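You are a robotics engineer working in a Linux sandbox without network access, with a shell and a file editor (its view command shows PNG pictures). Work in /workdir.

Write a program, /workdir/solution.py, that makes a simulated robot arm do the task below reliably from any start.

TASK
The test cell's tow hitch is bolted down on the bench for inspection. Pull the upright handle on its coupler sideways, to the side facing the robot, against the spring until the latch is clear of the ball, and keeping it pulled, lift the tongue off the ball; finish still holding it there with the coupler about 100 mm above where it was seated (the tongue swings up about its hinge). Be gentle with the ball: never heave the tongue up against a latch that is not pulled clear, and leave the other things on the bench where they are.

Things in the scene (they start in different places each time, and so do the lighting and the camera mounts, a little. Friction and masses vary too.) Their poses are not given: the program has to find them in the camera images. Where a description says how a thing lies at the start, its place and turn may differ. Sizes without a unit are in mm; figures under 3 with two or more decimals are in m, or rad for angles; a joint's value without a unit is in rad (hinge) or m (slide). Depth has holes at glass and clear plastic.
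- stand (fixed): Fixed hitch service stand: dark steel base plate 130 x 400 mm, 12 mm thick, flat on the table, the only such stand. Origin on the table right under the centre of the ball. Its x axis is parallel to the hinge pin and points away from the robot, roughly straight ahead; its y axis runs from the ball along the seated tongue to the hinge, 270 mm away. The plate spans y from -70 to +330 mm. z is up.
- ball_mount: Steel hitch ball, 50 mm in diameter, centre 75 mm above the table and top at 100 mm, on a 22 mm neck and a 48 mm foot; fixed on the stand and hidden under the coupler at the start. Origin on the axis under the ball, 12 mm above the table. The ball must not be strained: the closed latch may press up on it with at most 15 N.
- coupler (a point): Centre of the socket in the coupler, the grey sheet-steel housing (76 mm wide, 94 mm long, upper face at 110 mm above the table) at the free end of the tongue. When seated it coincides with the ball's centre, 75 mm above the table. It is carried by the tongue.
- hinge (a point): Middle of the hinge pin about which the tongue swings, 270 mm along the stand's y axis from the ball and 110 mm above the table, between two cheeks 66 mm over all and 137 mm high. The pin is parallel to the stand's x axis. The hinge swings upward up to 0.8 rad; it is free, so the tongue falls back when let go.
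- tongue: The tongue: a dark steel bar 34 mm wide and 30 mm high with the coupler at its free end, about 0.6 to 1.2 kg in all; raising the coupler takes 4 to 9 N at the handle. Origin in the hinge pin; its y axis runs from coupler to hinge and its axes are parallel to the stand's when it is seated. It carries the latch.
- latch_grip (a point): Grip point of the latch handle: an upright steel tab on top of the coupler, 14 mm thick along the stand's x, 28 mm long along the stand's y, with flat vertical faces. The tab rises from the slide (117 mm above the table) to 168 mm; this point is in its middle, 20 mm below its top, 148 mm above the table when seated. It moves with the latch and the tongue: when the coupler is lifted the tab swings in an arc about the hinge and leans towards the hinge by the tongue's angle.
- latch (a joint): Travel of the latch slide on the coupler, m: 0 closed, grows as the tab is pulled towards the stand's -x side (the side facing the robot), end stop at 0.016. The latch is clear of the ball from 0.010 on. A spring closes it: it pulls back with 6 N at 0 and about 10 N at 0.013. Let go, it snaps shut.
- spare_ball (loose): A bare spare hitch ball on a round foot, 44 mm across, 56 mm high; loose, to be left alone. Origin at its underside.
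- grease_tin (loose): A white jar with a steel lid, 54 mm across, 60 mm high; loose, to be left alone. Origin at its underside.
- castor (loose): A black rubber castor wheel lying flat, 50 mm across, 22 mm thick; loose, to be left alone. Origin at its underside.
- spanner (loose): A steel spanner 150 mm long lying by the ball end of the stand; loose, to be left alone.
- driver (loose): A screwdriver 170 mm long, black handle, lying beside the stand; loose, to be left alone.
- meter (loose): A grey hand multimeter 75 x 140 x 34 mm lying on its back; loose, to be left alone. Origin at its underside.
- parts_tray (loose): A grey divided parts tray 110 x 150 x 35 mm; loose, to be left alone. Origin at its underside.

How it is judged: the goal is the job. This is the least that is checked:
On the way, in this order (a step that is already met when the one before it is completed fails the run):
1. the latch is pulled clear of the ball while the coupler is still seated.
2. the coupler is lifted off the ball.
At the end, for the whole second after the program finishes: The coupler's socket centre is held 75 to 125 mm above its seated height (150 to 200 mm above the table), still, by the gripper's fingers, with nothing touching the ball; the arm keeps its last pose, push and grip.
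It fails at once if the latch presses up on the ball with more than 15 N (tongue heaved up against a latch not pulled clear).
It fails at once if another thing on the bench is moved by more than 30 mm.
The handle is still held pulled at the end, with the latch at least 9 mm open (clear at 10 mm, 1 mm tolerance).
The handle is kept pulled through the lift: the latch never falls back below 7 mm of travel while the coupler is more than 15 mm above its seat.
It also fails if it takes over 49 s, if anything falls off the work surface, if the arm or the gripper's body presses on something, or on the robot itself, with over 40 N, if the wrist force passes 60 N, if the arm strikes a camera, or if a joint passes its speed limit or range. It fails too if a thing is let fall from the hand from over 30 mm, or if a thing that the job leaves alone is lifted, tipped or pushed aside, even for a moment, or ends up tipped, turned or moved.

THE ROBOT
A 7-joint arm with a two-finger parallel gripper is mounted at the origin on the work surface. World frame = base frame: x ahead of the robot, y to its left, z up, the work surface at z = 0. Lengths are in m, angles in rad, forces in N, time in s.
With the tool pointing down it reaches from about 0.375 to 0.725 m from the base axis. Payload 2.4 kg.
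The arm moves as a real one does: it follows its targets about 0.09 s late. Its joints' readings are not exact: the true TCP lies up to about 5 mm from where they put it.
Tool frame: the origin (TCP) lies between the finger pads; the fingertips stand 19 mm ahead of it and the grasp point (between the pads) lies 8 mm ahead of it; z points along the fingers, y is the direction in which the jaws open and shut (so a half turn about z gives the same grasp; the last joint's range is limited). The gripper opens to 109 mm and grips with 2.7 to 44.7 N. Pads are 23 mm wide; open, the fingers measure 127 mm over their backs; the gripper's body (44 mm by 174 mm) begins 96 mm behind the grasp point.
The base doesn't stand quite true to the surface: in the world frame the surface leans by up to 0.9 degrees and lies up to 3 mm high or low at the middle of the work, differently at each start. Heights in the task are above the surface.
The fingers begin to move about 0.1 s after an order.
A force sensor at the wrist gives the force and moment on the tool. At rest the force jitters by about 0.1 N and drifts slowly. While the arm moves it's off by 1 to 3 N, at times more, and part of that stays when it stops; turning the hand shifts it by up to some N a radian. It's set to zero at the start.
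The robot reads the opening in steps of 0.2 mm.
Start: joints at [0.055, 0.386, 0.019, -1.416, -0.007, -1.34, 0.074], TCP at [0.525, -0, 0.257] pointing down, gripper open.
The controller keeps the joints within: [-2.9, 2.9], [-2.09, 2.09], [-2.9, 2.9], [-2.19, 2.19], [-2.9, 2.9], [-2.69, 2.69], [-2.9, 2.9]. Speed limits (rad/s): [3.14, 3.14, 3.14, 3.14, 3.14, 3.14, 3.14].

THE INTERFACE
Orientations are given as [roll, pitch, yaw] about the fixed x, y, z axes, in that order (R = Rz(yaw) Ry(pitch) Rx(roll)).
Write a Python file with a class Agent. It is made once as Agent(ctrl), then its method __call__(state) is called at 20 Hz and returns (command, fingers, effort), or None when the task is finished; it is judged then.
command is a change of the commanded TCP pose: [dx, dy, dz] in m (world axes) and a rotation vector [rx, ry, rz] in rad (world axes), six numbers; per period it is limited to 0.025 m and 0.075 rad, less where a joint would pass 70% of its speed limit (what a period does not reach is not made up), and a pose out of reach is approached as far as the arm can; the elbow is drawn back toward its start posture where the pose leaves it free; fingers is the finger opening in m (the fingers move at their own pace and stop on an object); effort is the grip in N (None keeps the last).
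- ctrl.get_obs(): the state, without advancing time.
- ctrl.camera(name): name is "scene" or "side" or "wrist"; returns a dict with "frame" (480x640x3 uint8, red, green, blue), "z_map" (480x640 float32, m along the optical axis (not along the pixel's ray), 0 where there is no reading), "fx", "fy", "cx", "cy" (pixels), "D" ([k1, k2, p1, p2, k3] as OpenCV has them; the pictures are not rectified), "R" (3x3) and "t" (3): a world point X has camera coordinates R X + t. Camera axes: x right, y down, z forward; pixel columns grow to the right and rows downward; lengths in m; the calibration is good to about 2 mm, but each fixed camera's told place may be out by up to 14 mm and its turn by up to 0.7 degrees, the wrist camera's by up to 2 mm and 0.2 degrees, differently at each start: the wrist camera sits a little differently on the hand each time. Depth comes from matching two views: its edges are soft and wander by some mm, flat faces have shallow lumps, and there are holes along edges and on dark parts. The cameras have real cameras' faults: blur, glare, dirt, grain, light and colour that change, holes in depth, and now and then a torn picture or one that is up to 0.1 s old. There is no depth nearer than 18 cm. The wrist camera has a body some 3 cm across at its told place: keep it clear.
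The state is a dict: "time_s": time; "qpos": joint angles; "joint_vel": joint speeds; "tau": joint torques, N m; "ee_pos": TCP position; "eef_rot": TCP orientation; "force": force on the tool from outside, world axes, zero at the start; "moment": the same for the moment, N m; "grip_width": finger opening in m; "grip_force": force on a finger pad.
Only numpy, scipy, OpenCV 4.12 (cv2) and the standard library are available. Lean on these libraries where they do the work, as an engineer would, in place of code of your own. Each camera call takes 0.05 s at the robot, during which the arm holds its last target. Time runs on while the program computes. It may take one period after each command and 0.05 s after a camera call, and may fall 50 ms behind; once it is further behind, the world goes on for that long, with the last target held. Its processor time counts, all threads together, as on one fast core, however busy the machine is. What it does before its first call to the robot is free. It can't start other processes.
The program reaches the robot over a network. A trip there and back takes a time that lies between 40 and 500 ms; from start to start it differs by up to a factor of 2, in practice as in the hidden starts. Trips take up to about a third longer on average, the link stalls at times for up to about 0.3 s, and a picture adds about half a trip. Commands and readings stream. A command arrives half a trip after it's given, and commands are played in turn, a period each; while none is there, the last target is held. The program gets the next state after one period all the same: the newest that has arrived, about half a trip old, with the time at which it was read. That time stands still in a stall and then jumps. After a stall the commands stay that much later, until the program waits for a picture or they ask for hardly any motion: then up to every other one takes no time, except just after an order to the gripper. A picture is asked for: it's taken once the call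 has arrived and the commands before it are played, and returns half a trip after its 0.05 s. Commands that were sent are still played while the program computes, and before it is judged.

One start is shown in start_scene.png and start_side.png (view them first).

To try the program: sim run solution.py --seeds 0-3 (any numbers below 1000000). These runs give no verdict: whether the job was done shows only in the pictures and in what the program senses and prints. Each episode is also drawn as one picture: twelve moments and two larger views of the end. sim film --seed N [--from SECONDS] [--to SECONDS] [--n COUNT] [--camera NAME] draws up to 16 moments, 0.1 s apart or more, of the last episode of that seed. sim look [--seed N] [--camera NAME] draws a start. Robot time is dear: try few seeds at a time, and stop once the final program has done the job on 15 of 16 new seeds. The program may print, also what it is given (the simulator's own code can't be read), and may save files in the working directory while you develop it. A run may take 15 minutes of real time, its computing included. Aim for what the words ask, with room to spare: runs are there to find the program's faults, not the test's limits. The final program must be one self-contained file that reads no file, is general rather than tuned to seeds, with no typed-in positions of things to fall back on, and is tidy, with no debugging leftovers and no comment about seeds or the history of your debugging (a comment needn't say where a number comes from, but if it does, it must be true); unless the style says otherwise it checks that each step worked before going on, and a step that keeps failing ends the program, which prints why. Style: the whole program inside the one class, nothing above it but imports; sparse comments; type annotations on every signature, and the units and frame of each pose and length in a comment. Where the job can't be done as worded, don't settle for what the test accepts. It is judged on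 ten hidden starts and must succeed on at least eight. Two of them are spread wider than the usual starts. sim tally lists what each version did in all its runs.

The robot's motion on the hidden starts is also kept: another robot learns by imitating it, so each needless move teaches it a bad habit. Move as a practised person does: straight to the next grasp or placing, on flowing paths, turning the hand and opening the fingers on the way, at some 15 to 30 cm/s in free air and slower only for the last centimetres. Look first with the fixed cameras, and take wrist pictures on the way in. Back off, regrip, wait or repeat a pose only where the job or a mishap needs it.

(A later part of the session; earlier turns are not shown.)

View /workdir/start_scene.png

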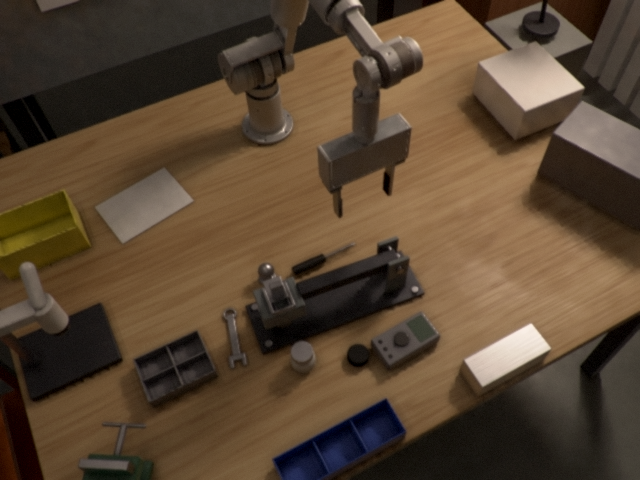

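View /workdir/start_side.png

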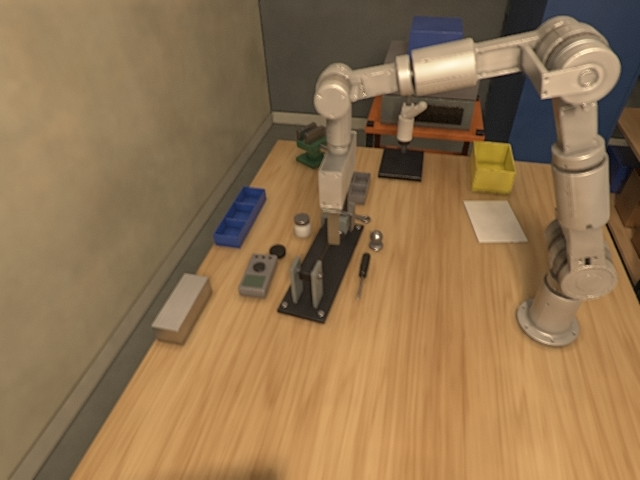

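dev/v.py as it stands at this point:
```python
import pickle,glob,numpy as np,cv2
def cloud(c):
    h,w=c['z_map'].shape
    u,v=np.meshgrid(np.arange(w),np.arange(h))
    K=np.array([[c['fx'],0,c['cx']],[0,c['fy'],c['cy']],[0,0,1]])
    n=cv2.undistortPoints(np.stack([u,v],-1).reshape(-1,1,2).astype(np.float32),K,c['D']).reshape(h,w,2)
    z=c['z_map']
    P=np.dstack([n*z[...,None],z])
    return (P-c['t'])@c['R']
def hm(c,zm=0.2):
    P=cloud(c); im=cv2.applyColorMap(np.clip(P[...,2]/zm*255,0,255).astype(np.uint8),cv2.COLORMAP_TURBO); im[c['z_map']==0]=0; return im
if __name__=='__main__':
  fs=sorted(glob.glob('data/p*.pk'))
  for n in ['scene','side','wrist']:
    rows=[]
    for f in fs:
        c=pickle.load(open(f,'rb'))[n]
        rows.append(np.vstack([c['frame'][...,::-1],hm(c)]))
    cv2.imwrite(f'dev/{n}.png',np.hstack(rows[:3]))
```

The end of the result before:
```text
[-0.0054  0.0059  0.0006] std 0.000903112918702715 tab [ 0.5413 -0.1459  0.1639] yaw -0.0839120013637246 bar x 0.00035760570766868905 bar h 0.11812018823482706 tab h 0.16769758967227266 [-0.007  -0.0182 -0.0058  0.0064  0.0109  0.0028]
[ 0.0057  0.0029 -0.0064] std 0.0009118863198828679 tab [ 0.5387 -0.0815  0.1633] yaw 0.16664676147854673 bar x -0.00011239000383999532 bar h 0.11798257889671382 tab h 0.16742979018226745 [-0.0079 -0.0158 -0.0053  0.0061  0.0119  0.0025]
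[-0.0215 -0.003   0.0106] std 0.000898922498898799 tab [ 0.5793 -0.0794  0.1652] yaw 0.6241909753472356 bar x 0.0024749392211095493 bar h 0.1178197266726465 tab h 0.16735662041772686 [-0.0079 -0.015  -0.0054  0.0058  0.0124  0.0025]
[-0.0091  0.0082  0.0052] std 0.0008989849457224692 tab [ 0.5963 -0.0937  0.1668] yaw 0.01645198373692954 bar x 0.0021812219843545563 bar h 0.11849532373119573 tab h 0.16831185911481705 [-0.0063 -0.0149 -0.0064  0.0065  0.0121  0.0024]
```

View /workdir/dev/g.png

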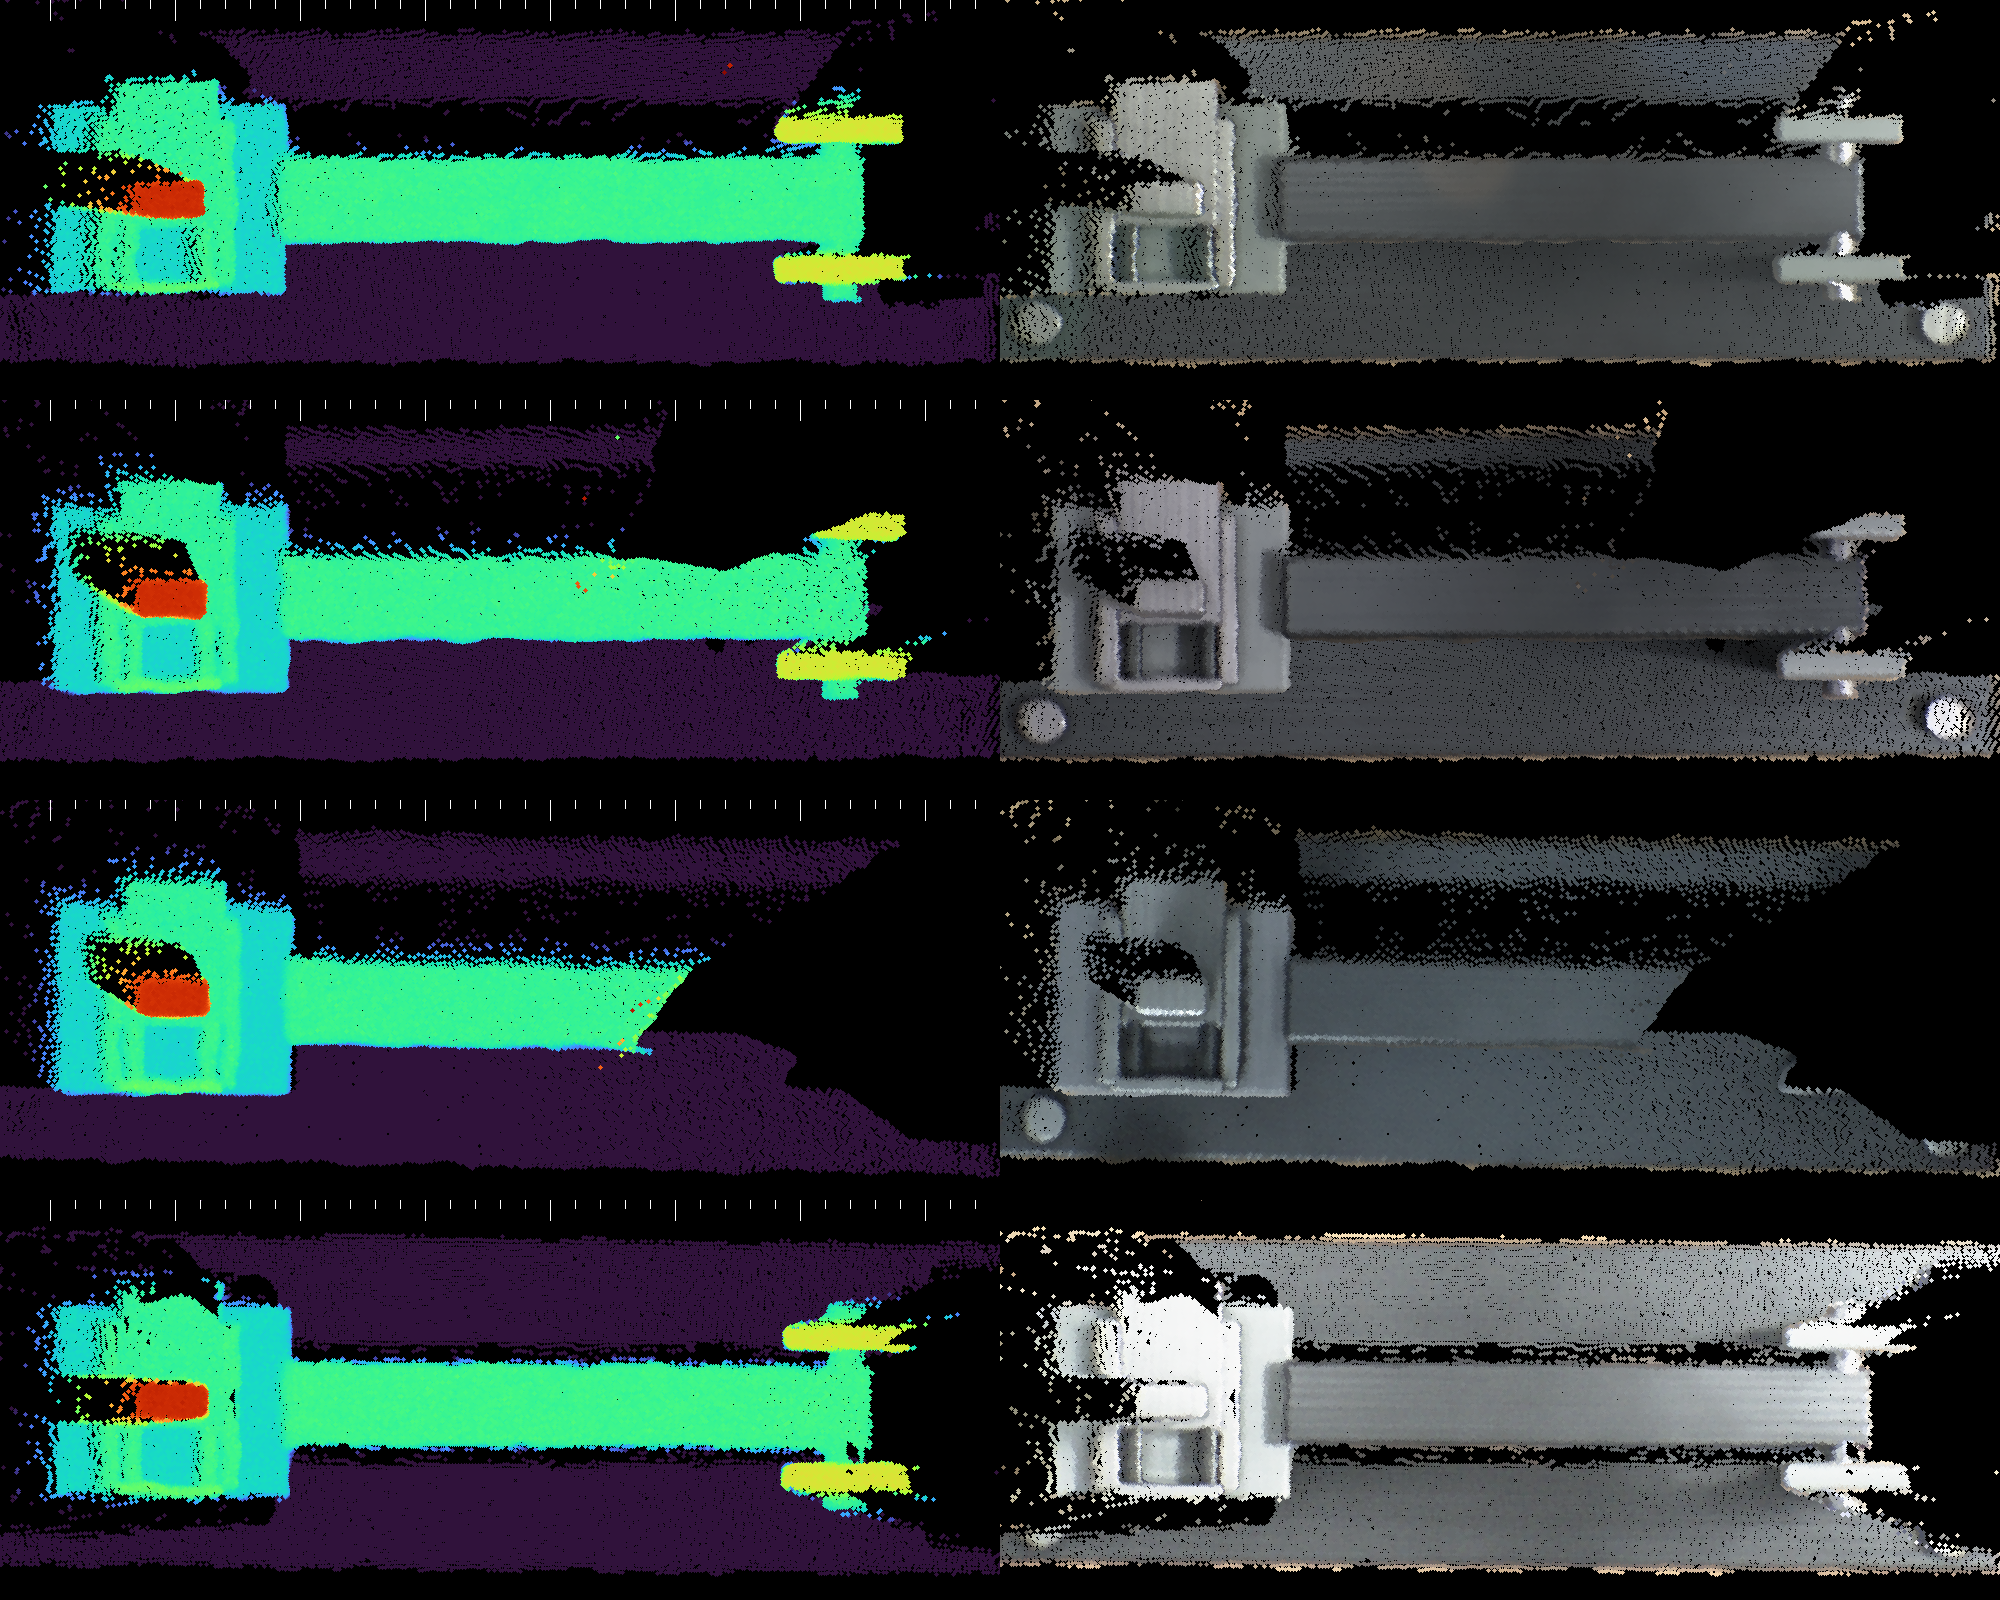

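```bash
cd /workdir; cat > dev/h.py <<'E'
import sys; sys.path.insert(0,'dev')
from v import *
from scipy.spatial.transform import Rotation as Ro
np.set_printoptions(precision=4,suppress=True)
for f in sorted(glob.glob('data/p*.pk')):
    d=pickle.load(open(f,'rb')); c=d['wrist']; s=d['st']
    R=Ro.from_euler('xyz',s['eef_rot']).as_matrix()
    print(s['ee_pos'],R.T@(-c['R'].T@c['t']-s['ee_pos']), Ro.from_matrix(R.T@c['R'].T).as_euler('xyz',degrees=True))
    P=cloud(c)[c['z_map']>0]; Q=(P-s['ee_pos'])@R; Q=Q[(Q[:,2]<.03)&(np.abs(Q[:,0])<.03)]
    for sg in (1,-1):
        q=Q[Q[:,1]*sg>0.03]; print('   ',len(q),np.percentile(q,[10,50,90],axis=0).T.ravel())
E
python3 dev/h.py
```

```text
[0.5242 0.0034 0.2562] [ 0.0742 -0.0218 -0.1597] [-14.6924  -0.0007  90.0144]
    325 [-0.0111 -0.0019  0.0081  0.0542  0.0547  0.0576  0.0081  0.0118  0.0149]
    128 [-0.01    0.0029  0.0087 -0.0618 -0.055  -0.0541  0.0076  0.0118  0.0211]
[0.5257 0.0023 0.2572] [ 0.0742 -0.0219 -0.1597] [-14.687   -0.0052  90.0118]
    260 [-0.0091 -0.0001  0.0096  0.0536  0.0541  0.0569  0.0073  0.0111  0.0141]
    84 [-0.0102  0.0087  0.011  -0.062  -0.0572 -0.0554  0.0111  0.0145  0.0226]
[0.5232 0.002  0.2562] [ 0.0742 -0.0219 -0.1597] [-14.6907  -0.0052  90.0123]
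    294 [-0.0102 -0.001   0.0091  0.0522  0.0529  0.0567  0.0076  0.0113  0.0143]
    107 [-0.0096  0.0071  0.01   -0.0631 -0.0586 -0.0565  0.0098  0.0135  0.0231]
[0.5237 0.0032 0.2549] [ 0.0742 -0.0219 -0.1596] [-14.7008  -0.0075  90.0063]
    305 [-0.011  -0.0009  0.0089  0.0544  0.055   0.0581  0.0085  0.0118  0.0148]
    115 [-0.0105  0.0054  0.0089 -0.0608 -0.0552 -0.054   0.0096  0.0134  0.0213]
```

```bash
cd /workdir; cat > dev/base.py <<'E'
from typing import Any, Generator, Optional

import cv2
import numpy as np
from scipy.spatial.transform import Rotation
from scipy.stats import theilslopes


class Agent:
    DT = 0.05
    TAB_TOP = 0.168
    BAR_TOP = 0.118
    def __init__(self, ctrl):
        self.ctrl = ctrl
        self.steps = self.run()
        self.log=[]; self.shots=[]; self.tag=''
    def __call__(self, state):
        self.state = state
        out = next(self.steps, None)
        self.log.append((self.tag, state, self.pos.copy(), self.rot.as_quat()))
        if out is None:
            import pickle,time,os
            pickle.dump(dict(log=self.log,shots=self.shots,R=self.R,o=self.o),open(f'/workdir/data/r{time.time():.2f}.pk','wb'))
        return out
    def cloud(self, name, stride):
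        shot = self.ctrl.camera(name); self.shots.append((name,shot))
        v, u = np.nonzero(shot["z_map"][::stride, ::stride] > 0)
        v, u = v * stride, u * stride
        k = np.array([[shot["fx"], 0, shot["cx"]], [0, shot["fy"], shot["cy"]], [0, 0, 1]])
        rays = cv2.undistortPoints(np.c_[u, v].astype(np.float32)[:, None], k, np.asarray(shot["D"]))[:, 0]
        z = shot["z_map"][v, u][:, None]
        return (np.c_[rays * z, z] - shot["t"]) @ shot["R"]
    def table(self,pts):
        pts = pts[::max(1,len(pts)//6000)]
        design = np.c_[pts[:, :2], np.ones(len(pts))]
        low=pts[np.abs(pts[:,2])<.04,2]
        plane = np.array([0,0,np.median(low)])
        for band in (0.02, 0.01, 0.006, 0.004, 0.003):
            near = np.abs(pts[:, 2] - design @ plane) < band
            plane = np.linalg.lstsq(design[near], pts[near, 2], rcond=None)[0]
        return plane
    def coarse(self,pts):
        pts=pts[(pts[:,0]>.2)&(pts[:,0]<.9)&(np.abs(pts[:,1])<.5)]
        plane=self.table(pts)
        h=pts[:,2]-pts[:,:2]@plane[:2]-plane[2]
        hi=pts[(h>.09)&(h<.18)]
        cell=.005
        ex=np.arange(.2,.9001,cell); ey=np.arange(-.5,.5001,cell)
        occ=(np.histogram2d(hi[:,0],hi[:,1],(ex,ey))[0]>0).astype(np.float32)
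        g=np.arange(-40,41)*cell
        gx,gy=np.meshgrid(g,g,indexing='ij')
        best=(-1,)
        for yaw in np.arange(-1.2,1.201,.04):
            x=np.cos(yaw)*gx+np.sin(yaw)*gy; y=-np.sin(yaw)*gx+np.cos(yaw)*gy+.125
            box=lambda hw,a,b,m:(np.abs(x)<hw+m)&(y>a-m)&(y<b+m)
            shape=lambda m: box(.038,-.047,.047,m)|box(.017,0,.27,m)|box(.033,.245,.295,m)
            ins=shape(0); k=(ins*2.0-shape(.025))/ins.sum()
            sc=cv2.filter2D(occ,-1,k.astype(np.float32),borderType=cv2.BORDER_CONSTANT)
            _,s,_,(j,i)=cv2.minMaxLoc(sc)
            if s>best[0]: best=(s,yaw,np.array([ex[i]+cell/2+.125*np.sin(yaw),ey[j]+cell/2-.125*np.cos(yaw)]))
        print('coarse',best)
        return best[2],best[1]
    def frame(self,plane,xy,yaw):
        z=np.array([-plane[0],-plane[1],1]); z/=np.linalg.norm(z)
        x=np.cross([-np.sin(yaw),np.cos(yaw),0],z); x/=np.linalg.norm(x)
        return np.c_[x,np.cross(z,x),z], np.r_[xy,plane[:2]@xy+plane[2]]
    def fine(self,pts,xy,yaw):
        R,o=self.frame(self.table(pts),xy,yaw)
        q=(pts-o)@R
        q=q[(q[:,2]>.1)&(q[:,2]<.18)]
        bar=q[(np.abs(q[:,2]-self.BAR_TOP)<.003)&(np.abs(q[:,0])<.05)]
        mids=[]
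        for y in np.arange(.07,.225,.005):
            s=bar[np.abs(bar[:,1]-y)<.0025,0]
            if len(s)>20:
                a,b=np.percentile(s,[3,97])
                if abs(b-a-.032)<.003: mids.append((y,(a+b)/2))
        mids=np.array(mids)
        sl,ic=theilslopes(mids[:,1],mids[:,0],method='joint')[:2]
        Rz=Rotation.from_euler('z',-np.arctan(sl)).as_matrix()
        R=R@Rz; q=q@Rz
        tab=q[(np.abs(q[:,2]-self.TAB_TOP)<.003)&(np.linalg.norm(q[:,:2],axis=1)<.05)]
        a,b=np.percentile(tab,[3,97],axis=0)
        c=(a+b)/2
        o=o+R@[c[0],c[1],np.median(tab[:,2])-self.TAB_TOP]
        print('fine',o,'yaw',yaw-np.arctan(sl),'n',len(mids),len(tab),'size',b-a,'bar-tab x',ic-c[0])
        return R,o
    def cmd(self,pos,rot,w,e=None):
        c=np.r_[pos-self.pos,(rot*self.rot.inv()).as_rotvec()]
        self.pos,self.rot=pos,rot
        return c,w,e
    def run(self):
        np.set_printoptions(precision=4,suppress=True)
        self.pos=self.state['ee_pos'].copy(); self.rot=Rotation.from_euler('xyz',self.state['eef_rot'])
        xy,yaw=self.coarse(self.cloud('scene',1))
        R,o=self.R,self.o=self.fine(self.cloud('wrist',1),xy,yaw)
        opts=[Rotation.from_matrix(np.c_[s*R[:,1],s*R[:,0],-R[:,2]]) for s in (1,-1)]
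        rot=min(opts,key=lambda r:(r*self.rot.inv()).magnitude())
        p0,r0=self.pos,self.rot; rv=(rot*r0.inv()).as_rotvec()
        goal=o+R[:,2]*.155
        sm=lambda s:(1-np.cos(np.pi*np.clip(s,0,1)))/2
        self.tag='app'
        for i in range(1,49):
            a=sm(i/36); b=sm(i/48)**2
            d=goal-p0; dz=(d@R[:,2])*R[:,2]
            yield self.cmd(p0+(d-dz)*a+dz*b,Rotation.from_rotvec(rv*a)*r0,.044,40)
        self.tag='wait'
        for i in range(16): yield self.cmd(self.pos,rot,.044)
        self.tag='close'
        for i in range(24): yield self.cmd(self.pos,rot,0)
        self.tag='pull'
        for i in range(60):
            if self.state['force']@R[:,0]>20: break
            yield self.cmd(self.pos-R[:,0]*.0004,rot,0)
        self.tag='hold'
        for i in range(14): yield self.cmd(self.pos,rot,0)
        self.tag='back'
        for i in range(20):
            if self.state['force']@R[:,0]<13: break
            yield self.cmd(self.pos+R[:,0]*.0003,rot,0)
        self.tag='hold'
        for i in range(10): yield self.cmd(self.pos,rot,0)
        self.tag='lift'
        H=o+R@[0,.27,.11]; p=self.pos
        for i in range(1,51):
            r=Rotation.from_rotvec(-R[:,0]*.37*sm(i/50))
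            yield self.cmd(H+r.apply(p-H),r*rot,0)
        self.tag='end'
        for i in range(20): yield self.cmd(self.pos,self.rot,0)
E
cat > dev/l.py <<'E'
import pickle,sys,numpy as np
from scipy.spatial.transform import Rotation as Ro
np.set_printoptions(precision=1,suppress=True,floatmode='fixed',linewidth=200)
d=pickle.load(open(sys.argv[1],'rb')); R,o=d['R'],d['o']
st=int(sys.argv[2]) if len(sys.argv)>2 else 2
for i,(tag,s,p,q) in enumerate(d['log']):
    if i%st: continue
    er=(Ro.from_euler('xyz',s['eef_rot'])*Ro.from_quat(q).inv()).as_rotvec()@R
    print(i,tag,'%.2f'%s['time_s'],'cmd',(p-o)@R*1e3,'ee',(s['ee_pos']-o)@R*1e3,'er',np.degrees(er),'F',s['force']@R,'M',np.round(s['moment']@R*10,1),'w %.1f g %.1f'%(s['grip_width']*1e3,s['grip_force']))
E
sim run dev/base.py --seeds 0; python3 dev/l.py $(ls data/r*|tail -1)
```

```text
seed 0: ran (15.15 s, 0.05 s of it while the program computed)
  peaks (forces smoothed over 0.04 s; joint_speed as a share of its limit): {'wrist_N': 22.69, 'joint_speed': 0.36}
  printed:
    coarse (0.6554744243621826, np.float64(1.1102230246251565e-15), array([ 0.5925, -0.0925]))
    fine [ 0.595  -0.0928 -0.0005] yaw 0.01355091949933505 n 14 562 size [0.0112 0.0256 0.0042] bar-tab x 0.0013643773211383286
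seed 0 drawn, picture: /workdir/pics/film_5_0.png
1 run
0 app 0.00 cmd [-72.0  98.9 254.0] ee [-72.2  99.1 254.0] er [-0.0  0.0  0.2] F [0.0 0.0 0.0] M [-0.0 -0.0 -0.0] w 108.8 g 0.0
2 app 0.64 cmd [-70.9  97.4 254.0] ee [-72.2  99.1 254.0] er [-0.0  0.0  1.5] F [-0.3 -0.1 -0.1] M [-0.1  0.0 -0.0] w 108.8 g 0.0
4 app 0.72 cmd [-68.8  94.4 254.0] ee [-72.2  99.2 254.0] er [-0.0  0.0  4.2] F [-0.2 -0.1 -0.3] M [-0.0  0.2 -0.1] w 108.8 g 0.0
6 app 0.86 cmd [-65.7  90.1 253.8] ee [-72.2  98.8 254.1] er [-0.0  0.0  7.8] F [ 0.1 -0.5 -0.2] M [ 0.1  0.1 -0.1] w 107.3 g 0.0
8 app 0.95 cmd [-61.6  84.6 253.3] ee [-71.6  97.1 255.2] er [-0.1 -0.1 11.9] F [-0.6 -0.1 -0.3] M [ 0.3  0.3 -0.0] w 96.5 g 0.0
10 app 1.05 cmd [-56.8  78.0 252.5] ee [-69.3  93.9 256.1] er [-0.3 -0.2 15.6] F [-0.3  0.3 -0.2] M [0.2 0.2 0.1] w 82.2 g 0.0
12 app 1.13 cmd [-51.3  70.5 251.2] ee [-67.0  90.8 256.1] er [-0.3 -0.2 19.5] F [ 0.1  0.9 -0.5] M [0.3 0.2 0.0] w 69.9 g 0.0
14 app 1.24 cmd [-45.4  62.4 249.1] ee [-63.0  85.3 255.7] er [-0.3 -0.1 21.9] F [-0.8  0.9 -0.2] M [0.2 0.2 0.0] w 54.0 g 0.0
16 app 1.35 cmd [-39.2  53.9 246.3] ee [-58.1  78.6 255.0] er [-0.4 -0.1 23.5] F [-0.4  0.7 -1.2] M [0.1 0.1 0.1] w 45.2 g 0.0
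18 app 1.47 cmd [-32.9  45.2 242.6] ee [-51.9  70.1 253.5] er [-0.4 -0.0 23.7] F [ 0.1  0.2 -0.3] M [ 0.2  0.0 -0.0] w 44.1 g 0.0
20 app 1.53 cmd [-26.7  36.7 238.0] ee [-48.0  64.9 252.3] er [-0.4 -0.0 26.6] F [-0.8  0.7 -0.6] M [0.2 0.2 0.1] w 43.9 g 0.0
22 app 1.66 cmd [-20.8  28.6 232.4] ee [-40.3  54.5 249.1] er [-0.4  0.1 24.5] F [0.4 0.2 0.3] M [0.2 0.1 0.0] w 43.9 g 0.0
24 app 1.76 cmd [-15.4  21.1 225.9] ee [-34.0  45.9 245.6] er [-0.4  0.1 23.5] F [ 0.1  0.4 -0.9] M [ 0.0 -0.1 -0.0] w 43.9 g 0.0
26 app 1.86 cmd [-10.6  14.5 218.7] ee [-27.8  37.3 241.2] er [-0.4  0.1 21.7] F [ 1.1 -1.0 -0.3] M [ 0.0 -0.1 -0.0] w 43.9 g 0.0
28 app 1.94 cmd [ -6.5   9.0 210.8] ee [-22.7  30.5 236.8] er [-0.4  0.2 20.4] F [ 1.5 -0.3 -0.4] M [ 0.0 -0.2 -0.0] w 43.9 g 0.0
30 app 2.05 cmd [ -3.4   4.6 202.5] ee [-16.2  22.0 230.1] er [-0.4  0.1 16.7] F [ 1.6 -0.5  0.1] M [-0.3 -0.1 -0.2] w 43.9 g 0.0
32 app 2.12 cmd [ -1.2   1.7 194.1] ee [-11.9  16.7 224.9] er [-0.4  0.1 14.6] F [-0.3 -0.3 -0.2] M [-0.2  0.0 -0.1] w 43.9 g 0.0
34 app 2.23 cmd [ -0.1   0.2 185.9] ee [ -7.1  10.1 216.7] er [-0.4  0.1 10.0] F [ 0.3 -0.1  0.1] M [-0.1 -0.1 -0.0] w 43.9 g 0.0
36 app 2.34 cmd [  0.0  -0.0 178.1] ee [ -3.3   4.8 207.9] er [-0.4  0.1  5.4] F [ 0.9 -0.2 -0.6] M [-0.2 -0.1 -0.0] w 43.9 g 0.0
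38 app 2.46 cmd [  0.0  -0.0 171.0] ee [  1.0   0.6 199.3] er [-0.4 -0.1  1.9] F [ 0.8 -0.5 -0.4] M [-0.2 -0.6 -0.0] w 43.9 g 0.0
40 app 2.53 cmd [  0.0  -0.0 164.9] ee [  2.0  -1.7 193.4] er [-0.4 -0.1  0.4] F [-1.0 -1.0  0.3] M [-0.3 -0.1 -0.1] w 43.9 g 0.0
42 app 2.66 cmd [  0.0  -0.0 160.2] ee [  2.0  -3.2 183.0] er [-0.4  0.0 -0.4] F [ 0.4 -0.7 -0.2] M [-0.2 -0.0 -0.1] w 43.9 g 0.0
44 app 2.74 cmd [  0.0  -0.0 156.9] ee [  1.7  -3.1 176.8] er [-0.4  0.1 -0.4] F [ 0.5 -0.3 -0.9] M [-0.1  0.0 -0.1] w 43.9 g 0.0
46 app 2.86 cmd [  0.0  -0.0 155.2] ee [  1.6  -2.4 169.1] er [-0.3  0.1 -0.3] F [ 0.3 -0.8 -0.1] M [-0.0 -0.1 -0.0] w 43.9 g 0.0
48 wait 2.95 cmd [  0.0  -0.0 155.0] ee [  1.4  -2.7 164.3] er [-0.4  0.2 -0.3] F [ 0.8 -0.6  0.2] M [-0.1 -0.2 -0.1] w 43.9 g 0.0
50 wait 3.05 cmd [  0.0  -0.0 155.0] ee [  1.3  -2.9 160.5] er [-0.4  0.2 -0.3] F [ 0.9 -0.9 -0.3] M [-0.1 -0.3 -0.1] w 43.9 g 0.0
52 wait 3.14 cmd [  0.0  -0.0 155.0] ee [  1.3  -3.1 158.4] er [-0.4  0.2 -0.3] F [ 0.5 -1.1 -0.3] M [-0.4 -0.1 -0.1] w 43.9 g 0.0
54 wait 3.26 cmd [  0.0  -0.0 155.0] ee [  1.2  -3.2 156.8] er [-0.4  0.3 -0.4] F [ 0.6 -0.6  0.0] M [-0.2 -0.2 -0.0] w 43.9 g 0.0
56 wait 3.35 cmd [  0.0  -0.0 155.0] ee [  1.1  -3.2 155.9] er [-0.4  0.3 -0.4] F [ 0.3 -1.0  0.1] M [-0.2 -0.1 -0.1] w 43.9 g 0.0
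58 wait 3.46 cmd [  0.0  -0.0 155.0] ee [  1.0  -3.2 155.5] er [-0.4  0.4 -0.3] F [ 0.1 -0.5  0.0] M [-0.1 -0.0  0.0] w 43.9 g 0.0
60 wait 3.56 cmd [  0.0  -0.0 155.0] ee [  1.1  -3.2 156.2] er [-0.4  0.3 -0.3] F [ 0.2 -0.7 -0.2] M [-0.1 -0.1  0.1] w 43.9 g 0.0
62 wait 3.66 cmd [  0.0  -0.0 155.0] ee [  1.1  -3.2 156.8] er [-0.4  0.3 -0.3] F [ 0.3 -0.9 -0.6] M [-0.1 -0.0 -0.1] w 43.9 g 0.0
64 close 3.76 cmd [  0.0  -0.0 155.0] ee [  1.2  -3.2 157.2] er [-0.4  0.2 -0.3] F [ 0.3 -0.7 -0.5] M [-0.2 -0.2 -0.0] w 43.9 g 0.0
66 close 3.86 cmd [  0.0  -0.0 155.0] ee [  1.2  -3.2 157.4] er [-0.4  0.2 -0.3] F [ 0.3 -0.9 -0.3] M [-0.2  0.0 -0.1] w 43.9 g 0.0
68 close 3.97 cmd [  0.0  -0.0 155.0] ee [  1.2  -3.2 157.5] er [-0.4  0.2 -0.3] F [ 0.2 -0.8 -0.5] M [-0.2 -0.1 -0.0] w 43.9 g 0.0
70 close 4.06 cmd [  0.0  -0.0 155.0] ee [  1.2  -3.2 157.5] er [-0.4  0.2 -0.3] F [ 0.3 -0.6 -0.2] M [-0.2 -0.1 -0.0] w 43.8 g 0.0
72 close 4.15 cmd [  0.0  -0.0 155.0] ee [  1.2  -3.2 157.6] er [-0.4  0.2 -0.3] F [ 0.1 -0.4 -0.2] M [-0.1  0.0  0.0] w 34.9 g 0.0
74 close 4.26 cmd [  0.0  -0.0 155.0] ee [  1.2  -3.2 157.6] er [-0.4  0.2 -0.3] F [ 0.5 -0.7 -0.4] M [-0.2  0.0 -0.1] w 19.7 g 0.0
76 close 4.35 cmd [  0.0  -0.0 155.0] ee [  2.3  -3.2 157.6] er [-0.4  0.0 -0.4] F [ 2.6 -1.3 -2.2] M [-0.6 -4.8 -0.7] w 13.8 g 40.0
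78 close 4.45 cmd [  0.0  -0.0 155.0] ee [  2.3  -3.2 157.6] er [-0.4  0.0 -0.4] F [ 2.7 -1.0 -2.1] M [-0.6 -5.3 -0.6] w 13.8 g 40.0
80 close 4.55 cmd [  0.0  -0.0 155.0] ee [  2.3  -3.2 157.6] er [-0.4  0.0 -0.4] F [ 3.5 -1.1 -2.3] M [-0.9 -6.9 -1.0] w 13.8 g 40.0
82 close 4.66 cmd [  0.0  -0.0 155.0] ee [  2.3  -3.2 157.6] er [-0.4  0.0 -0.4] F [ 4.1 -1.3 -2.7] M [-1.1 -8.6 -1.0] w 13.8 g 40.0
84 close 4.76 cmd [  0.0  -0.0 155.0] ee [  2.3  -3.2 157.6] er [-0.4  0.0 -0.4] F [ 4.8 -1.4 -3.3] M [ -1.3 -10.1  -1.2] w 13.8 g 40.0
86 close 4.86 cmd [  0.0  -0.0 155.0] ee [  2.2  -3.2 157.6] er [-0.4  0.0 -0.4] F [ 5.4 -1.5 -3.6] M [ -1.5 -11.6  -1.4] w 13.8 g 40.0
88 pull 4.97 cmd [ -0.4  -0.0 155.0] ee [  2.2  -3.2 157.6] er [-0.4  0.0 -0.4] F [ 5.8 -1.5 -3.6] M [ -1.6 -12.1  -1.3] w 13.8 g 40.0
90 pull 5.05 cmd [ -1.2  -0.0 155.0] ee [  2.2  -3.2 157.6] er [-0.4  0.0 -0.4] F [ 5.7 -1.6 -3.7] M [ -1.7 -12.5  -1.2] w 13.8 g 40.0
92 pull 5.16 cmd [ -2.0  -0.0 155.0] ee [  2.2  -3.2 157.6] er [-0.4  0.0 -0.4] F [ 5.8 -1.7 -3.9] M [ -1.6 -12.9  -1.3] w 13.8 g 40.0
94 pull 5.27 cmd [ -2.8  -0.0 155.0] ee [  2.0  -3.2 157.6] er [-0.4  0.0 -0.4] F [ 6.9 -2.0 -3.9] M [ -1.8 -13.9  -1.4] w 13.8 g 40.0
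96 pull 5.33 cmd [ -3.6  -0.0 155.0] ee [  1.6  -3.2 157.6] er [-0.4  0.0 -0.4] F [ 6.8 -1.6 -4.2] M [ -1.8 -14.0  -1.2] w 13.8 g 40.0
98 pull 5.45 cmd [ -4.4  -0.0 155.0] ee [  0.7  -3.2 157.6] er [-0.4  0.0 -0.4] F [ 7.1 -1.8 -3.8] M [ -2.0 -14.3  -1.3] w 13.8 g 40.0
100 pull 5.56 cmd [ -5.2  -0.0 155.0] ee [ -0.1  -3.2 157.6] er [-0.4 -0.0 -0.4] F [ 7.6 -1.8 -3.9] M [ -2.0 -14.6  -1.3] w 13.8 g 40.0
102 pull 5.66 cmd [ -6.0  -0.0 155.0] ee [ -0.8  -3.2 157.6] er [-0.4 -0.0 -0.4] F [ 7.8 -1.8 -4.1] M [ -1.9 -14.7  -1.3] w 13.8 g 40.0
104 pull 5.77 cmd [ -6.8  -0.0 155.0] ee [ -1.6  -3.2 157.6] er [-0.4 -0.0 -0.4] F [ 8.1 -1.9 -4.2] M [ -2.0 -14.9  -1.3] w 13.8 g 40.0
106 pull 5.86 cmd [ -7.6  -0.0 155.0] ee [ -2.2  -3.2 157.6] er [-0.4 -0.0 -0.4] F [ 8.3 -1.6 -4.2] M [ -1.9 -15.2  -1.3] w 13.8 g 40.0
108 pull 5.97 cmd [ -8.4  -0.0 155.0] ee [ -3.0  -3.1 157.6] er [-0.4 -0.0 -0.4] F [ 8.6 -2.1 -4.0] M [ -2.2 -15.3  -1.4] w 13.8 g 40.0
110 pull 6.06 cmd [ -9.2  -0.0 155.0] ee [ -3.7  -3.1 157.6] er [-0.4 -0.1 -0.4] F [ 8.7 -1.6 -4.4] M [ -2.0 -15.4  -1.3] w 13.8 g 40.0
112 pull 6.16 cmd [-10.0  -0.0 155.0] ee [ -4.4  -3.1 157.6] er [-0.4 -0.1 -0.4] F [ 8.8 -1.6 -4.6] M [ -2.1 -15.6  -1.4] w 13.8 g 40.0
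114 pull 6.26 cmd [-10.8  -0.0 155.0] ee [ -5.1  -3.1 157.6] er [-0.4 -0.1 -0.4] F [ 9.0 -2.0 -4.8] M [ -2.1 -15.8  -1.4] w 13.8 g 40.0
116 pull 6.36 cmd [-11.6  -0.0 155.0] ee [ -5.8  -3.1 157.6] er [-0.4 -0.1 -0.4] F [ 9.4 -1.9 -4.7] M [ -2.1 -16.0  -1.6] w 13.8 g 40.0
118 pull 6.42 cmd [-12.4  -0.0 155.0] ee [ -6.2  -3.1 157.6] er [-0.4 -0.1 -0.4] F [ 9.2 -1.9 -4.8] M [ -2.3 -16.3  -1.5] w 13.8 g 40.0
120 pull 6.57 cmd [-13.2  -0.0 155.0] ee [ -7.3  -3.1 157.6] er [-0.4 -0.1 -0.4] F [ 9.4 -2.2 -5.0] M [ -2.2 -16.4  -1.4] w 13.8 g 40.0
122 pull 6.65 cmd [-14.0  -0.0 155.0] ee [ -7.9  -3.1 157.6] er [-0.4 -0.1 -0.4] F [ 9.9 -2.0 -5.0] M [ -2.2 -16.6  -1.5] w 13.8 g 40.0
124 pull 6.75 cmd [-14.8  -0.0 155.0] ee [ -8.6  -3.1 157.6] er [-0.4 -0.1 -0.4] F [10.1 -1.7 -4.8] M [ -2.2 -16.8  -1.5] w 13.8 g 40.0
126 pull 6.87 cmd [-15.6  -0.0 155.0] ee [ -9.5  -3.1 157.6] er [-0.4 -0.1 -0.4] F [10.0 -1.7 -5.2] M [ -2.2 -16.8  -1.5] w 13.8 g 40.0
128 pull 6.97 cmd [-16.4  -0.0 155.0] ee [-10.2  -3.1 157.6] er [-0.4 -0.2 -0.4] F [10.1 -2.1 -5.1] M [ -2.5 -17.2  -1.5] w 13.8 g 40.0
130 pull 7.07 cmd [-17.2  -0.0 155.0] ee [-10.9  -3.1 157.6] er [-0.4 -0.2 -0.4] F [10.4 -2.1 -5.3] M [ -2.2 -17.1  -1.6] w 13.8 g 40.0
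132 pull 7.16 cmd [-18.0  -0.0 155.0] ee [-11.6  -3.1 157.6] er [-0.4 -0.2 -0.4] F [10.9 -1.8 -4.9] M [ -2.4 -17.5  -1.6] w 13.8 g 40.0
134 pull 7.24 cmd [-18.8  -0.0 155.0] ee [-12.2  -3.1 157.6] er [-0.4 -0.2 -0.4] F [11.5 -1.8 -5.8] M [ -2.4 -17.7  -1.7] w 13.8 g 40.0
136 pull 7.37 cmd [-19.6  -0.0 155.0] ee [-13.1  -3.1 157.5] er [-0.4 -0.2 -0.4] F [11.4 -2.1 -5.7] M [ -2.6 -18.0  -1.6] w 13.8 g 40.0
138 pull 7.43 cmd [-20.4  -0.0 155.0] ee [-13.5  -3.1 157.6] er [-0.4 -0.2 -0.4] F [11.7 -2.4 -5.8] M [ -2.8 -18.3  -1.7] w 13.8 g 40.0
140 pull 7.55 cmd [-21.2  -0.0 155.0] ee [-13.9  -3.1 157.6] er [-0.4 -0.3 -0.4] F [13.5 -2.3 -6.3] M [ -3.2 -20.0  -1.7] w 13.8 g 40.1
142 pull 7.65 cmd [-22.0  -0.0 155.0] ee [-14.0  -3.0 157.6] er [-0.4 -0.4 -0.3] F [15.1 -2.6 -6.7] M [ -3.5 -22.1  -1.8] w 13.8 g 40.1
144 pull 7.76 cmd [-22.8  -0.0 155.0] ee [-14.0  -3.0 157.8] er [-0.4 -0.5 -0.3] F [16.8 -2.3 -6.9] M [ -4.0 -24.2  -1.8] w 13.8 g 40.2
146 pull 7.84 cmd [-23.6  -0.0 155.0] ee [-14.1  -3.0 158.0] er [-0.4 -0.6 -0.3] F [17.9 -2.5 -6.7] M [ -4.4 -25.8  -1.8] w 13.8 g 40.3
148 hold 7.96 cmd [-24.0  -0.0 155.0] ee [-14.1  -2.9 158.2] er [-0.5 -0.7 -0.3] F [19.2 -2.7 -6.9] M [ -4.9 -28.0  -1.9] w 14.0 g 40.4
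150 hold 8.07 cmd [-24.0  -0.0 155.0] ee [-14.2  -2.9 158.4] er [-0.5 -0.9 -0.3] F [20.7 -2.7 -6.9] M [ -5.5 -30.3  -1.9] w 14.0 g 40.5
152 hold 8.16 cmd [-24.0  -0.0 155.0] ee [-14.2  -2.9 158.6] er [-0.5 -1.0 -0.3] F [21.7 -2.9 -7.0] M [ -5.8 -32.4  -1.8] w 14.0 g 40.6
154 hold 8.26 cmd [-24.0  -0.0 155.0] ee [-14.2  -2.8 158.8] er [-0.5 -1.0 -0.2] F [22.3 -3.0 -6.7] M [ -6.2 -33.6  -1.7] w 14.0 g 40.6
156 hold 8.35 cmd [-24.0  -0.0 155.0] ee [-14.3  -2.8 158.9] er [-0.5 -1.0 -0.2] F [21.9 -3.1 -6.5] M [ -6.2 -33.6  -1.8] w 14.0 g 40.6
158 hold 8.46 cmd [-24.0  -0.0 155.0] ee [-14.3  -2.8 158.9] er [-0.5 -1.0 -0.2] F [22.1 -2.9 -6.7] M [ -6.2 -33.7  -1.9] w 14.0 g 40.6
160 hold 8.56 cmd [-24.0  -0.0 155.0] ee [-14.3  -2.8 158.9] er [-0.5 -1.0 -0.2] F [22.1 -2.9 -6.6] M [ -6.1 -33.7  -1.8] w 14.0 g 40.6
162 back 8.64 cmd [-23.7  -0.0 155.0] ee [-14.2  -2.8 158.9] er [-0.5 -1.0 -0.2] F [21.9 -3.1 -6.8] M [ -6.0 -33.6  -1.9] w 14.0 g 40.6
164 back 8.77 cmd [-23.1  -0.0 155.0] ee [-14.3  -2.8 158.9] er [-0.5 -1.0 -0.2] F [22.0 -3.0 -6.8] M [ -6.1 -33.7  -1.9] w 14.0 g 40.6
166 back 8.85 cmd [-22.5  -0.0 155.0] ee [-14.3  -2.8 158.9] er [-0.5 -1.0 -0.2] F [22.1 -3.0 -6.8] M [ -6.1 -33.6  -1.9] w 14.0 g 40.6
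168 back 8.97 cmd [-21.9  -0.0 155.0] ee [-14.2  -2.8 158.8] er [-0.5 -1.0 -0.2] F [21.5 -3.2 -6.5] M [ -6.1 -33.0  -1.8] w 14.0 g 40.6
170 back 9.03 cmd [-21.3  -0.0 155.0] ee [-14.2  -2.8 158.8] er [-0.5 -1.0 -0.2] F [21.3 -3.2 -6.5] M [ -6.0 -32.4  -1.8] w 14.0 g 40.6
172 back 9.15 cmd [-20.7  -0.0 155.0] ee [-14.2  -2.8 158.9] er [-0.5 -1.0 -0.2] F [20.4 -3.0 -6.9] M [ -6.0 -30.6  -1.7] w 14.0 g 40.5
174 back 9.26 cmd [-20.1  -0.0 155.0] ee [-14.2  -2.8 159.3] er [-0.5 -1.0 -0.2] F [19.3 -2.8 -7.0] M [ -6.2 -29.0  -1.6] w 14.0 g 40.5
176 back 9.36 cmd [-19.5  -0.0 155.0] ee [-14.2  -2.7 159.7] er [-0.5 -0.9 -0.2] F [18.9 -2.2 -7.6] M [ -6.6 -27.5  -1.5] w 14.0 g 40.5
178 back 9.44 cmd [-18.9  -0.0 155.0] ee [-14.1  -2.7 159.9] er [-0.5 -0.9 -0.2] F [17.7 -2.2 -7.6] M [ -6.9 -25.9  -1.5] w 14.0 g 40.4
180 back 9.56 cmd [-18.3  -0.0 155.0] ee [-14.1  -2.7 159.9] er [-0.5 -0.8 -0.2] F [17.0 -2.2 -7.8] M [ -6.8 -24.3  -1.5] w 14.0 g 40.3
182 hold 9.64 cmd [-18.0  -0.0 155.0] ee [-14.1  -2.7 159.7] er [-0.5 -0.7 -0.2] F [16.3 -2.6 -7.7] M [ -6.6 -23.2  -1.5] w 14.0 g 40.3
184 hold 9.75 cmd [-18.0  -0.0 155.0] ee [-14.0  -2.7 159.6] er [-0.5 -0.6 -0.2] F [14.8 -2.7 -7.8] M [ -6.5 -21.9  -1.5] w 13.8 g 40.2
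186 hold 9.87 cmd [-18.0  -0.0 155.0] ee [-14.0  -2.8 159.4] er [-0.5 -0.5 -0.3] F [13.8 -2.3 -7.8] M [ -6.1 -20.4  -1.6] w 13.8 g 40.2
188 hold 9.93 cmd [-18.0  -0.0 155.0] ee [-14.0  -2.8 159.3] er [-0.5 -0.5 -0.3] F [13.3 -2.3 -7.5] M [ -6.0 -20.1  -1.7] w 13.8 g 40.1
190 hold 10.07 cmd [-18.0  -0.0 155.0] ee [-14.0  -2.8 159.2] er [-0.5 -0.5 -0.3] F [13.3 -2.5 -7.2] M [ -5.8 -19.9  -1.6] w 13.8 g 40.1
192 lift 10.16 cmd [-18.0   0.0 155.1] ee [-14.0  -2.8 159.2] er [-0.4 -0.5 -0.3] F [13.4 -2.2 -7.2] M [ -5.8 -19.8  -1.6] w 13.8 g 40.1
194 lift 10.26 cmd [-18.0   0.1 155.9] ee [-14.0  -2.8 159.2] er [-0.3 -0.5 -0.3] F [13.1 -2.3 -7.3] M [ -5.9 -19.7  -1.6] w 13.8 g 40.1
196 lift 10.34 cmd [-18.0   0.4 157.4] ee [-14.0  -2.8 159.2] er [ 0.1 -0.5 -0.3] F [13.2 -2.4 -7.3] M [ -5.9 -19.7  -1.6] w 13.8 g 40.1
198 lift 10.45 cmd [-18.0   0.8 159.7] ee [-14.0  -2.8 159.2] er [ 0.5 -0.5 -0.3] F [13.1 -2.1 -7.5] M [ -5.6 -19.6  -1.6] w 13.8 g 40.1
200 lift 10.56 cmd [-18.0   1.4 162.8] ee [-14.0  -2.8 159.2] er [ 1.1 -0.4 -0.3] F [13.6 -1.4 -7.4] M [ -3.5 -21.1  -1.1] w 13.8 g 40.1
202 lift 10.65 cmd [-18.0   2.2 166.4] ee [-14.0  -2.7 159.7] er [ 1.7 -0.4 -0.3] F [13.5 -2.6 -6.4] M [ -3.6 -21.0  -1.3] w 13.8 g 40.1
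204 lift 10.74 cmd [-18.0   3.1 170.7] ee [-13.9  -2.5 160.6] er [ 2.2 -0.3 -0.4] F [13.0 -2.9 -5.8] M [ -1.5 -21.5  -1.2] w 13.8 g 40.0
206 lift 10.87 cmd [-18.0   4.2 175.4] ee [-13.9  -1.9 163.8] er [ 2.5 -0.3 -0.4] F [12.1 -2.9 -5.6] M [ -0.3 -21.5  -0.7] w 13.8 g 40.0
208 lift 10.96 cmd [-18.0   5.5 180.6] ee [-13.9  -1.3 167.1] er [ 3.0 -0.3 -0.4] F [13.3 -2.6 -6.0] M [ -0.0 -21.6  -0.5] w 13.8 g 40.0
210 lift 11.03 cmd [-18.0   7.1 186.2] ee [-13.9  -0.6 170.1] er [ 3.5 -0.3 -0.4] F [12.7 -3.0 -5.4] M [  0.1 -21.5  -0.2] w 13.8 g 40.0
212 lift 11.16 cmd [-18.0   8.8 192.0] ee [-13.9   0.7 175.8] er [ 3.6 -0.3 -0.4] F [12.1 -2.3 -6.1] M [  0.5 -21.5   0.3] w 13.8 g 40.0
214 lift 11.26 cmd [-18.0  10.8 197.9] ee [-13.9   1.9 180.9] er [ 3.8 -0.3 -0.3] F [12.2 -3.4 -5.1] M [  0.7 -21.3   0.6] w 13.8 g 40.0
216 lift 11.36 cmd [-18.0  12.9 203.9] ee [-13.9   3.4 186.3] er [ 3.9 -0.3 -0.3] F [12.5 -3.2 -5.2] M [  1.1 -21.4   1.0] w 13.8 g 40.0
218 lift 11.47 cmd [-18.0  15.1 209.8] ee [-13.9   5.2 192.5] er [ 3.9 -0.3 -0.3] F [12.5 -3.1 -6.1] M [  1.5 -21.4   1.5] w 13.8 g 40.0
220 lift 11.56 cmd [-18.0  17.5 215.6] ee [-13.9   6.9 197.9] er [ 4.0 -0.3 -0.3] F [12.5 -3.0 -4.9] M [  2.2 -21.6   2.0] w 13.8 g 40.0
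222 lift 11.67 cmd [-18.0  19.9 221.2] ee [-13.9   9.1 204.3] er [ 3.9 -0.3 -0.3] F [13.0 -3.4 -4.8] M [  2.6 -21.6   2.7] w 13.8 g 40.0
224 lift 11.73 cmd [-18.0  22.3 226.4] ee [-13.9  10.5 208.3] er [ 4.2 -0.3 -0.3] F [13.7 -3.6 -4.7] M [  2.8 -21.5   3.0] w 13.8 g 40.0
226 lift 11.86 cmd [-18.0  24.6 231.2] ee [-13.9  13.3 215.5] er [ 3.7 -0.4 -0.3] F [12.6 -3.1 -4.6] M [  3.7 -21.5   3.6] w 13.8 g 40.0
228 lift 11.96 cmd [-18.0  26.8 235.6] ee [-13.9  15.7 221.1] er [ 3.5 -0.4 -0.3] F [13.9 -3.0 -5.1] M [  4.1 -21.5   4.2] w 13.8 g 40.0
230 lift 12.06 cmd [-18.0  28.8 239.5] ee [-13.9  18.0 226.3] er [ 3.2 -0.4 -0.3] F [13.4 -2.2 -5.0] M [  4.7 -21.4   4.6] w 13.8 g 40.0
232 lift 12.15 cmd [-18.0  30.6 242.8] ee [-13.9  20.1 230.9] er [ 2.9 -0.4 -0.3] F [14.1 -2.9 -4.7] M [  5.0 -21.4   5.1] w 13.8 g 40.0
234 lift 12.27 cmd [-18.0  32.1 245.4] ee [-13.9  22.6 236.0] er [ 2.3 -0.4 -0.3] F [12.7 -2.4 -4.7] M [  5.6 -21.1   5.4] w 13.8 g 40.0
236 lift 12.36 cmd [-18.0  33.3 247.5] ee [-13.8  24.5 239.6] er [ 2.0 -0.4 -0.3] F [13.7 -2.3 -4.5] M [  5.8 -21.2   5.8] w 13.8 g 40.0
238 lift 12.44 cmd [-18.0  34.1 248.8] ee [-13.8  26.0 242.6] er [ 1.6 -0.4 -0.3] F [13.2 -2.0 -4.3] M [  6.0 -21.2   6.2] w 13.8 g 40.0
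240 lift 12.56 cmd [-18.0  34.5 249.5] ee [-13.8  28.0 246.1] er [ 1.0 -0.4 -0.3] F [13.6 -1.9 -4.8] M [  5.8 -21.0   6.4] w 13.8 g 40.1
242 end 12.67 cmd [-18.0  34.5 249.6] ee [-13.8  29.4 248.6] er [ 0.5 -0.4 -0.3] F [13.6 -2.7 -5.3] M [  5.6 -21.0   6.7] w 13.8 g 40.1
244 end 12.76 cmd [-18.0  34.5 249.6] ee [-13.8  30.2 250.1] er [ 0.1 -0.5 -0.3] F [14.0 -2.2 -4.9] M [  5.5 -21.2   6.9] w 13.8 g 40.1
246 end 12.86 cmd [-18.0  34.5 249.6] ee [-13.8  30.8 251.1] er [-0.1 -0.5 -0.3] F [14.2 -2.6 -5.4] M [  5.0 -21.2   6.9] w 13.8 g 40.1
248 end 12.95 cmd [-18.0  34.5 249.6] ee [-13.8  31.0 251.4] er [-0.1 -0.5 -0.3] F [14.3 -2.7 -5.6] M [  5.0 -21.2   6.9] w 13.8 g 40.1
250 end 13.04 cmd [-18.0  34.5 249.6] ee [-13.8  31.0 251.5] er [-0.1 -0.5 -0.3] F [14.5 -2.5 -5.5] M [  5.3 -21.2   7.0] w 13.8 g 40.1
252 end 13.13 cmd [-18.0  34.5 249.6] ee [-13.8  31.0 251.5] er [-0.1 -0.5 -0.3] F [14.5 -2.3 -5.5] M [  5.5 -21.3   7.0] w 13.8 g 40.1
254 end 13.26 cmd [-18.0  34.5 249.6] ee [-13.8  31.1 251.6] er [-0.2 -0.5 -0.3] F [14.6 -2.5 -5.8] M [  5.3 -21.1   6.9] w 13.8 g 40.1
256 end 13.36 cmd [-18.0  34.5 249.6] ee [-13.8  31.1 251.7] er [-0.2 -0.5 -0.3] F [14.3 -2.4 -5.9] M [  5.3 -21.1   6.9] w 13.8 g 40.1
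258 end 13.45 cmd [-18.0  34.5 249.6] ee [-13.8  31.2 251.8] er [-0.2 -0.5 -0.3] F [14.0 -2.2 -5.7] M [  5.3 -21.0   6.9] w 13.8 g 40.1
260 end 13.56 cmd [-18.0  34.5 249.6] ee [-13.8  31.2 251.9] er [-0.2 -0.5 -0.3] F [14.1 -2.4 -5.8] M [  5.5 -20.9   6.9] w 13.8 g 40.1
262 end 13.66 cmd [-18.0  34.5 249.6] ee [-13.8  31.2 251.9] er [-0.2 -0.5 -0.3] F [14.4 -2.6 -5.9] M [  5.0 -21.0   6.9] w 13.8 g 40.1
```

View /workdir/pics/film_5_0.png

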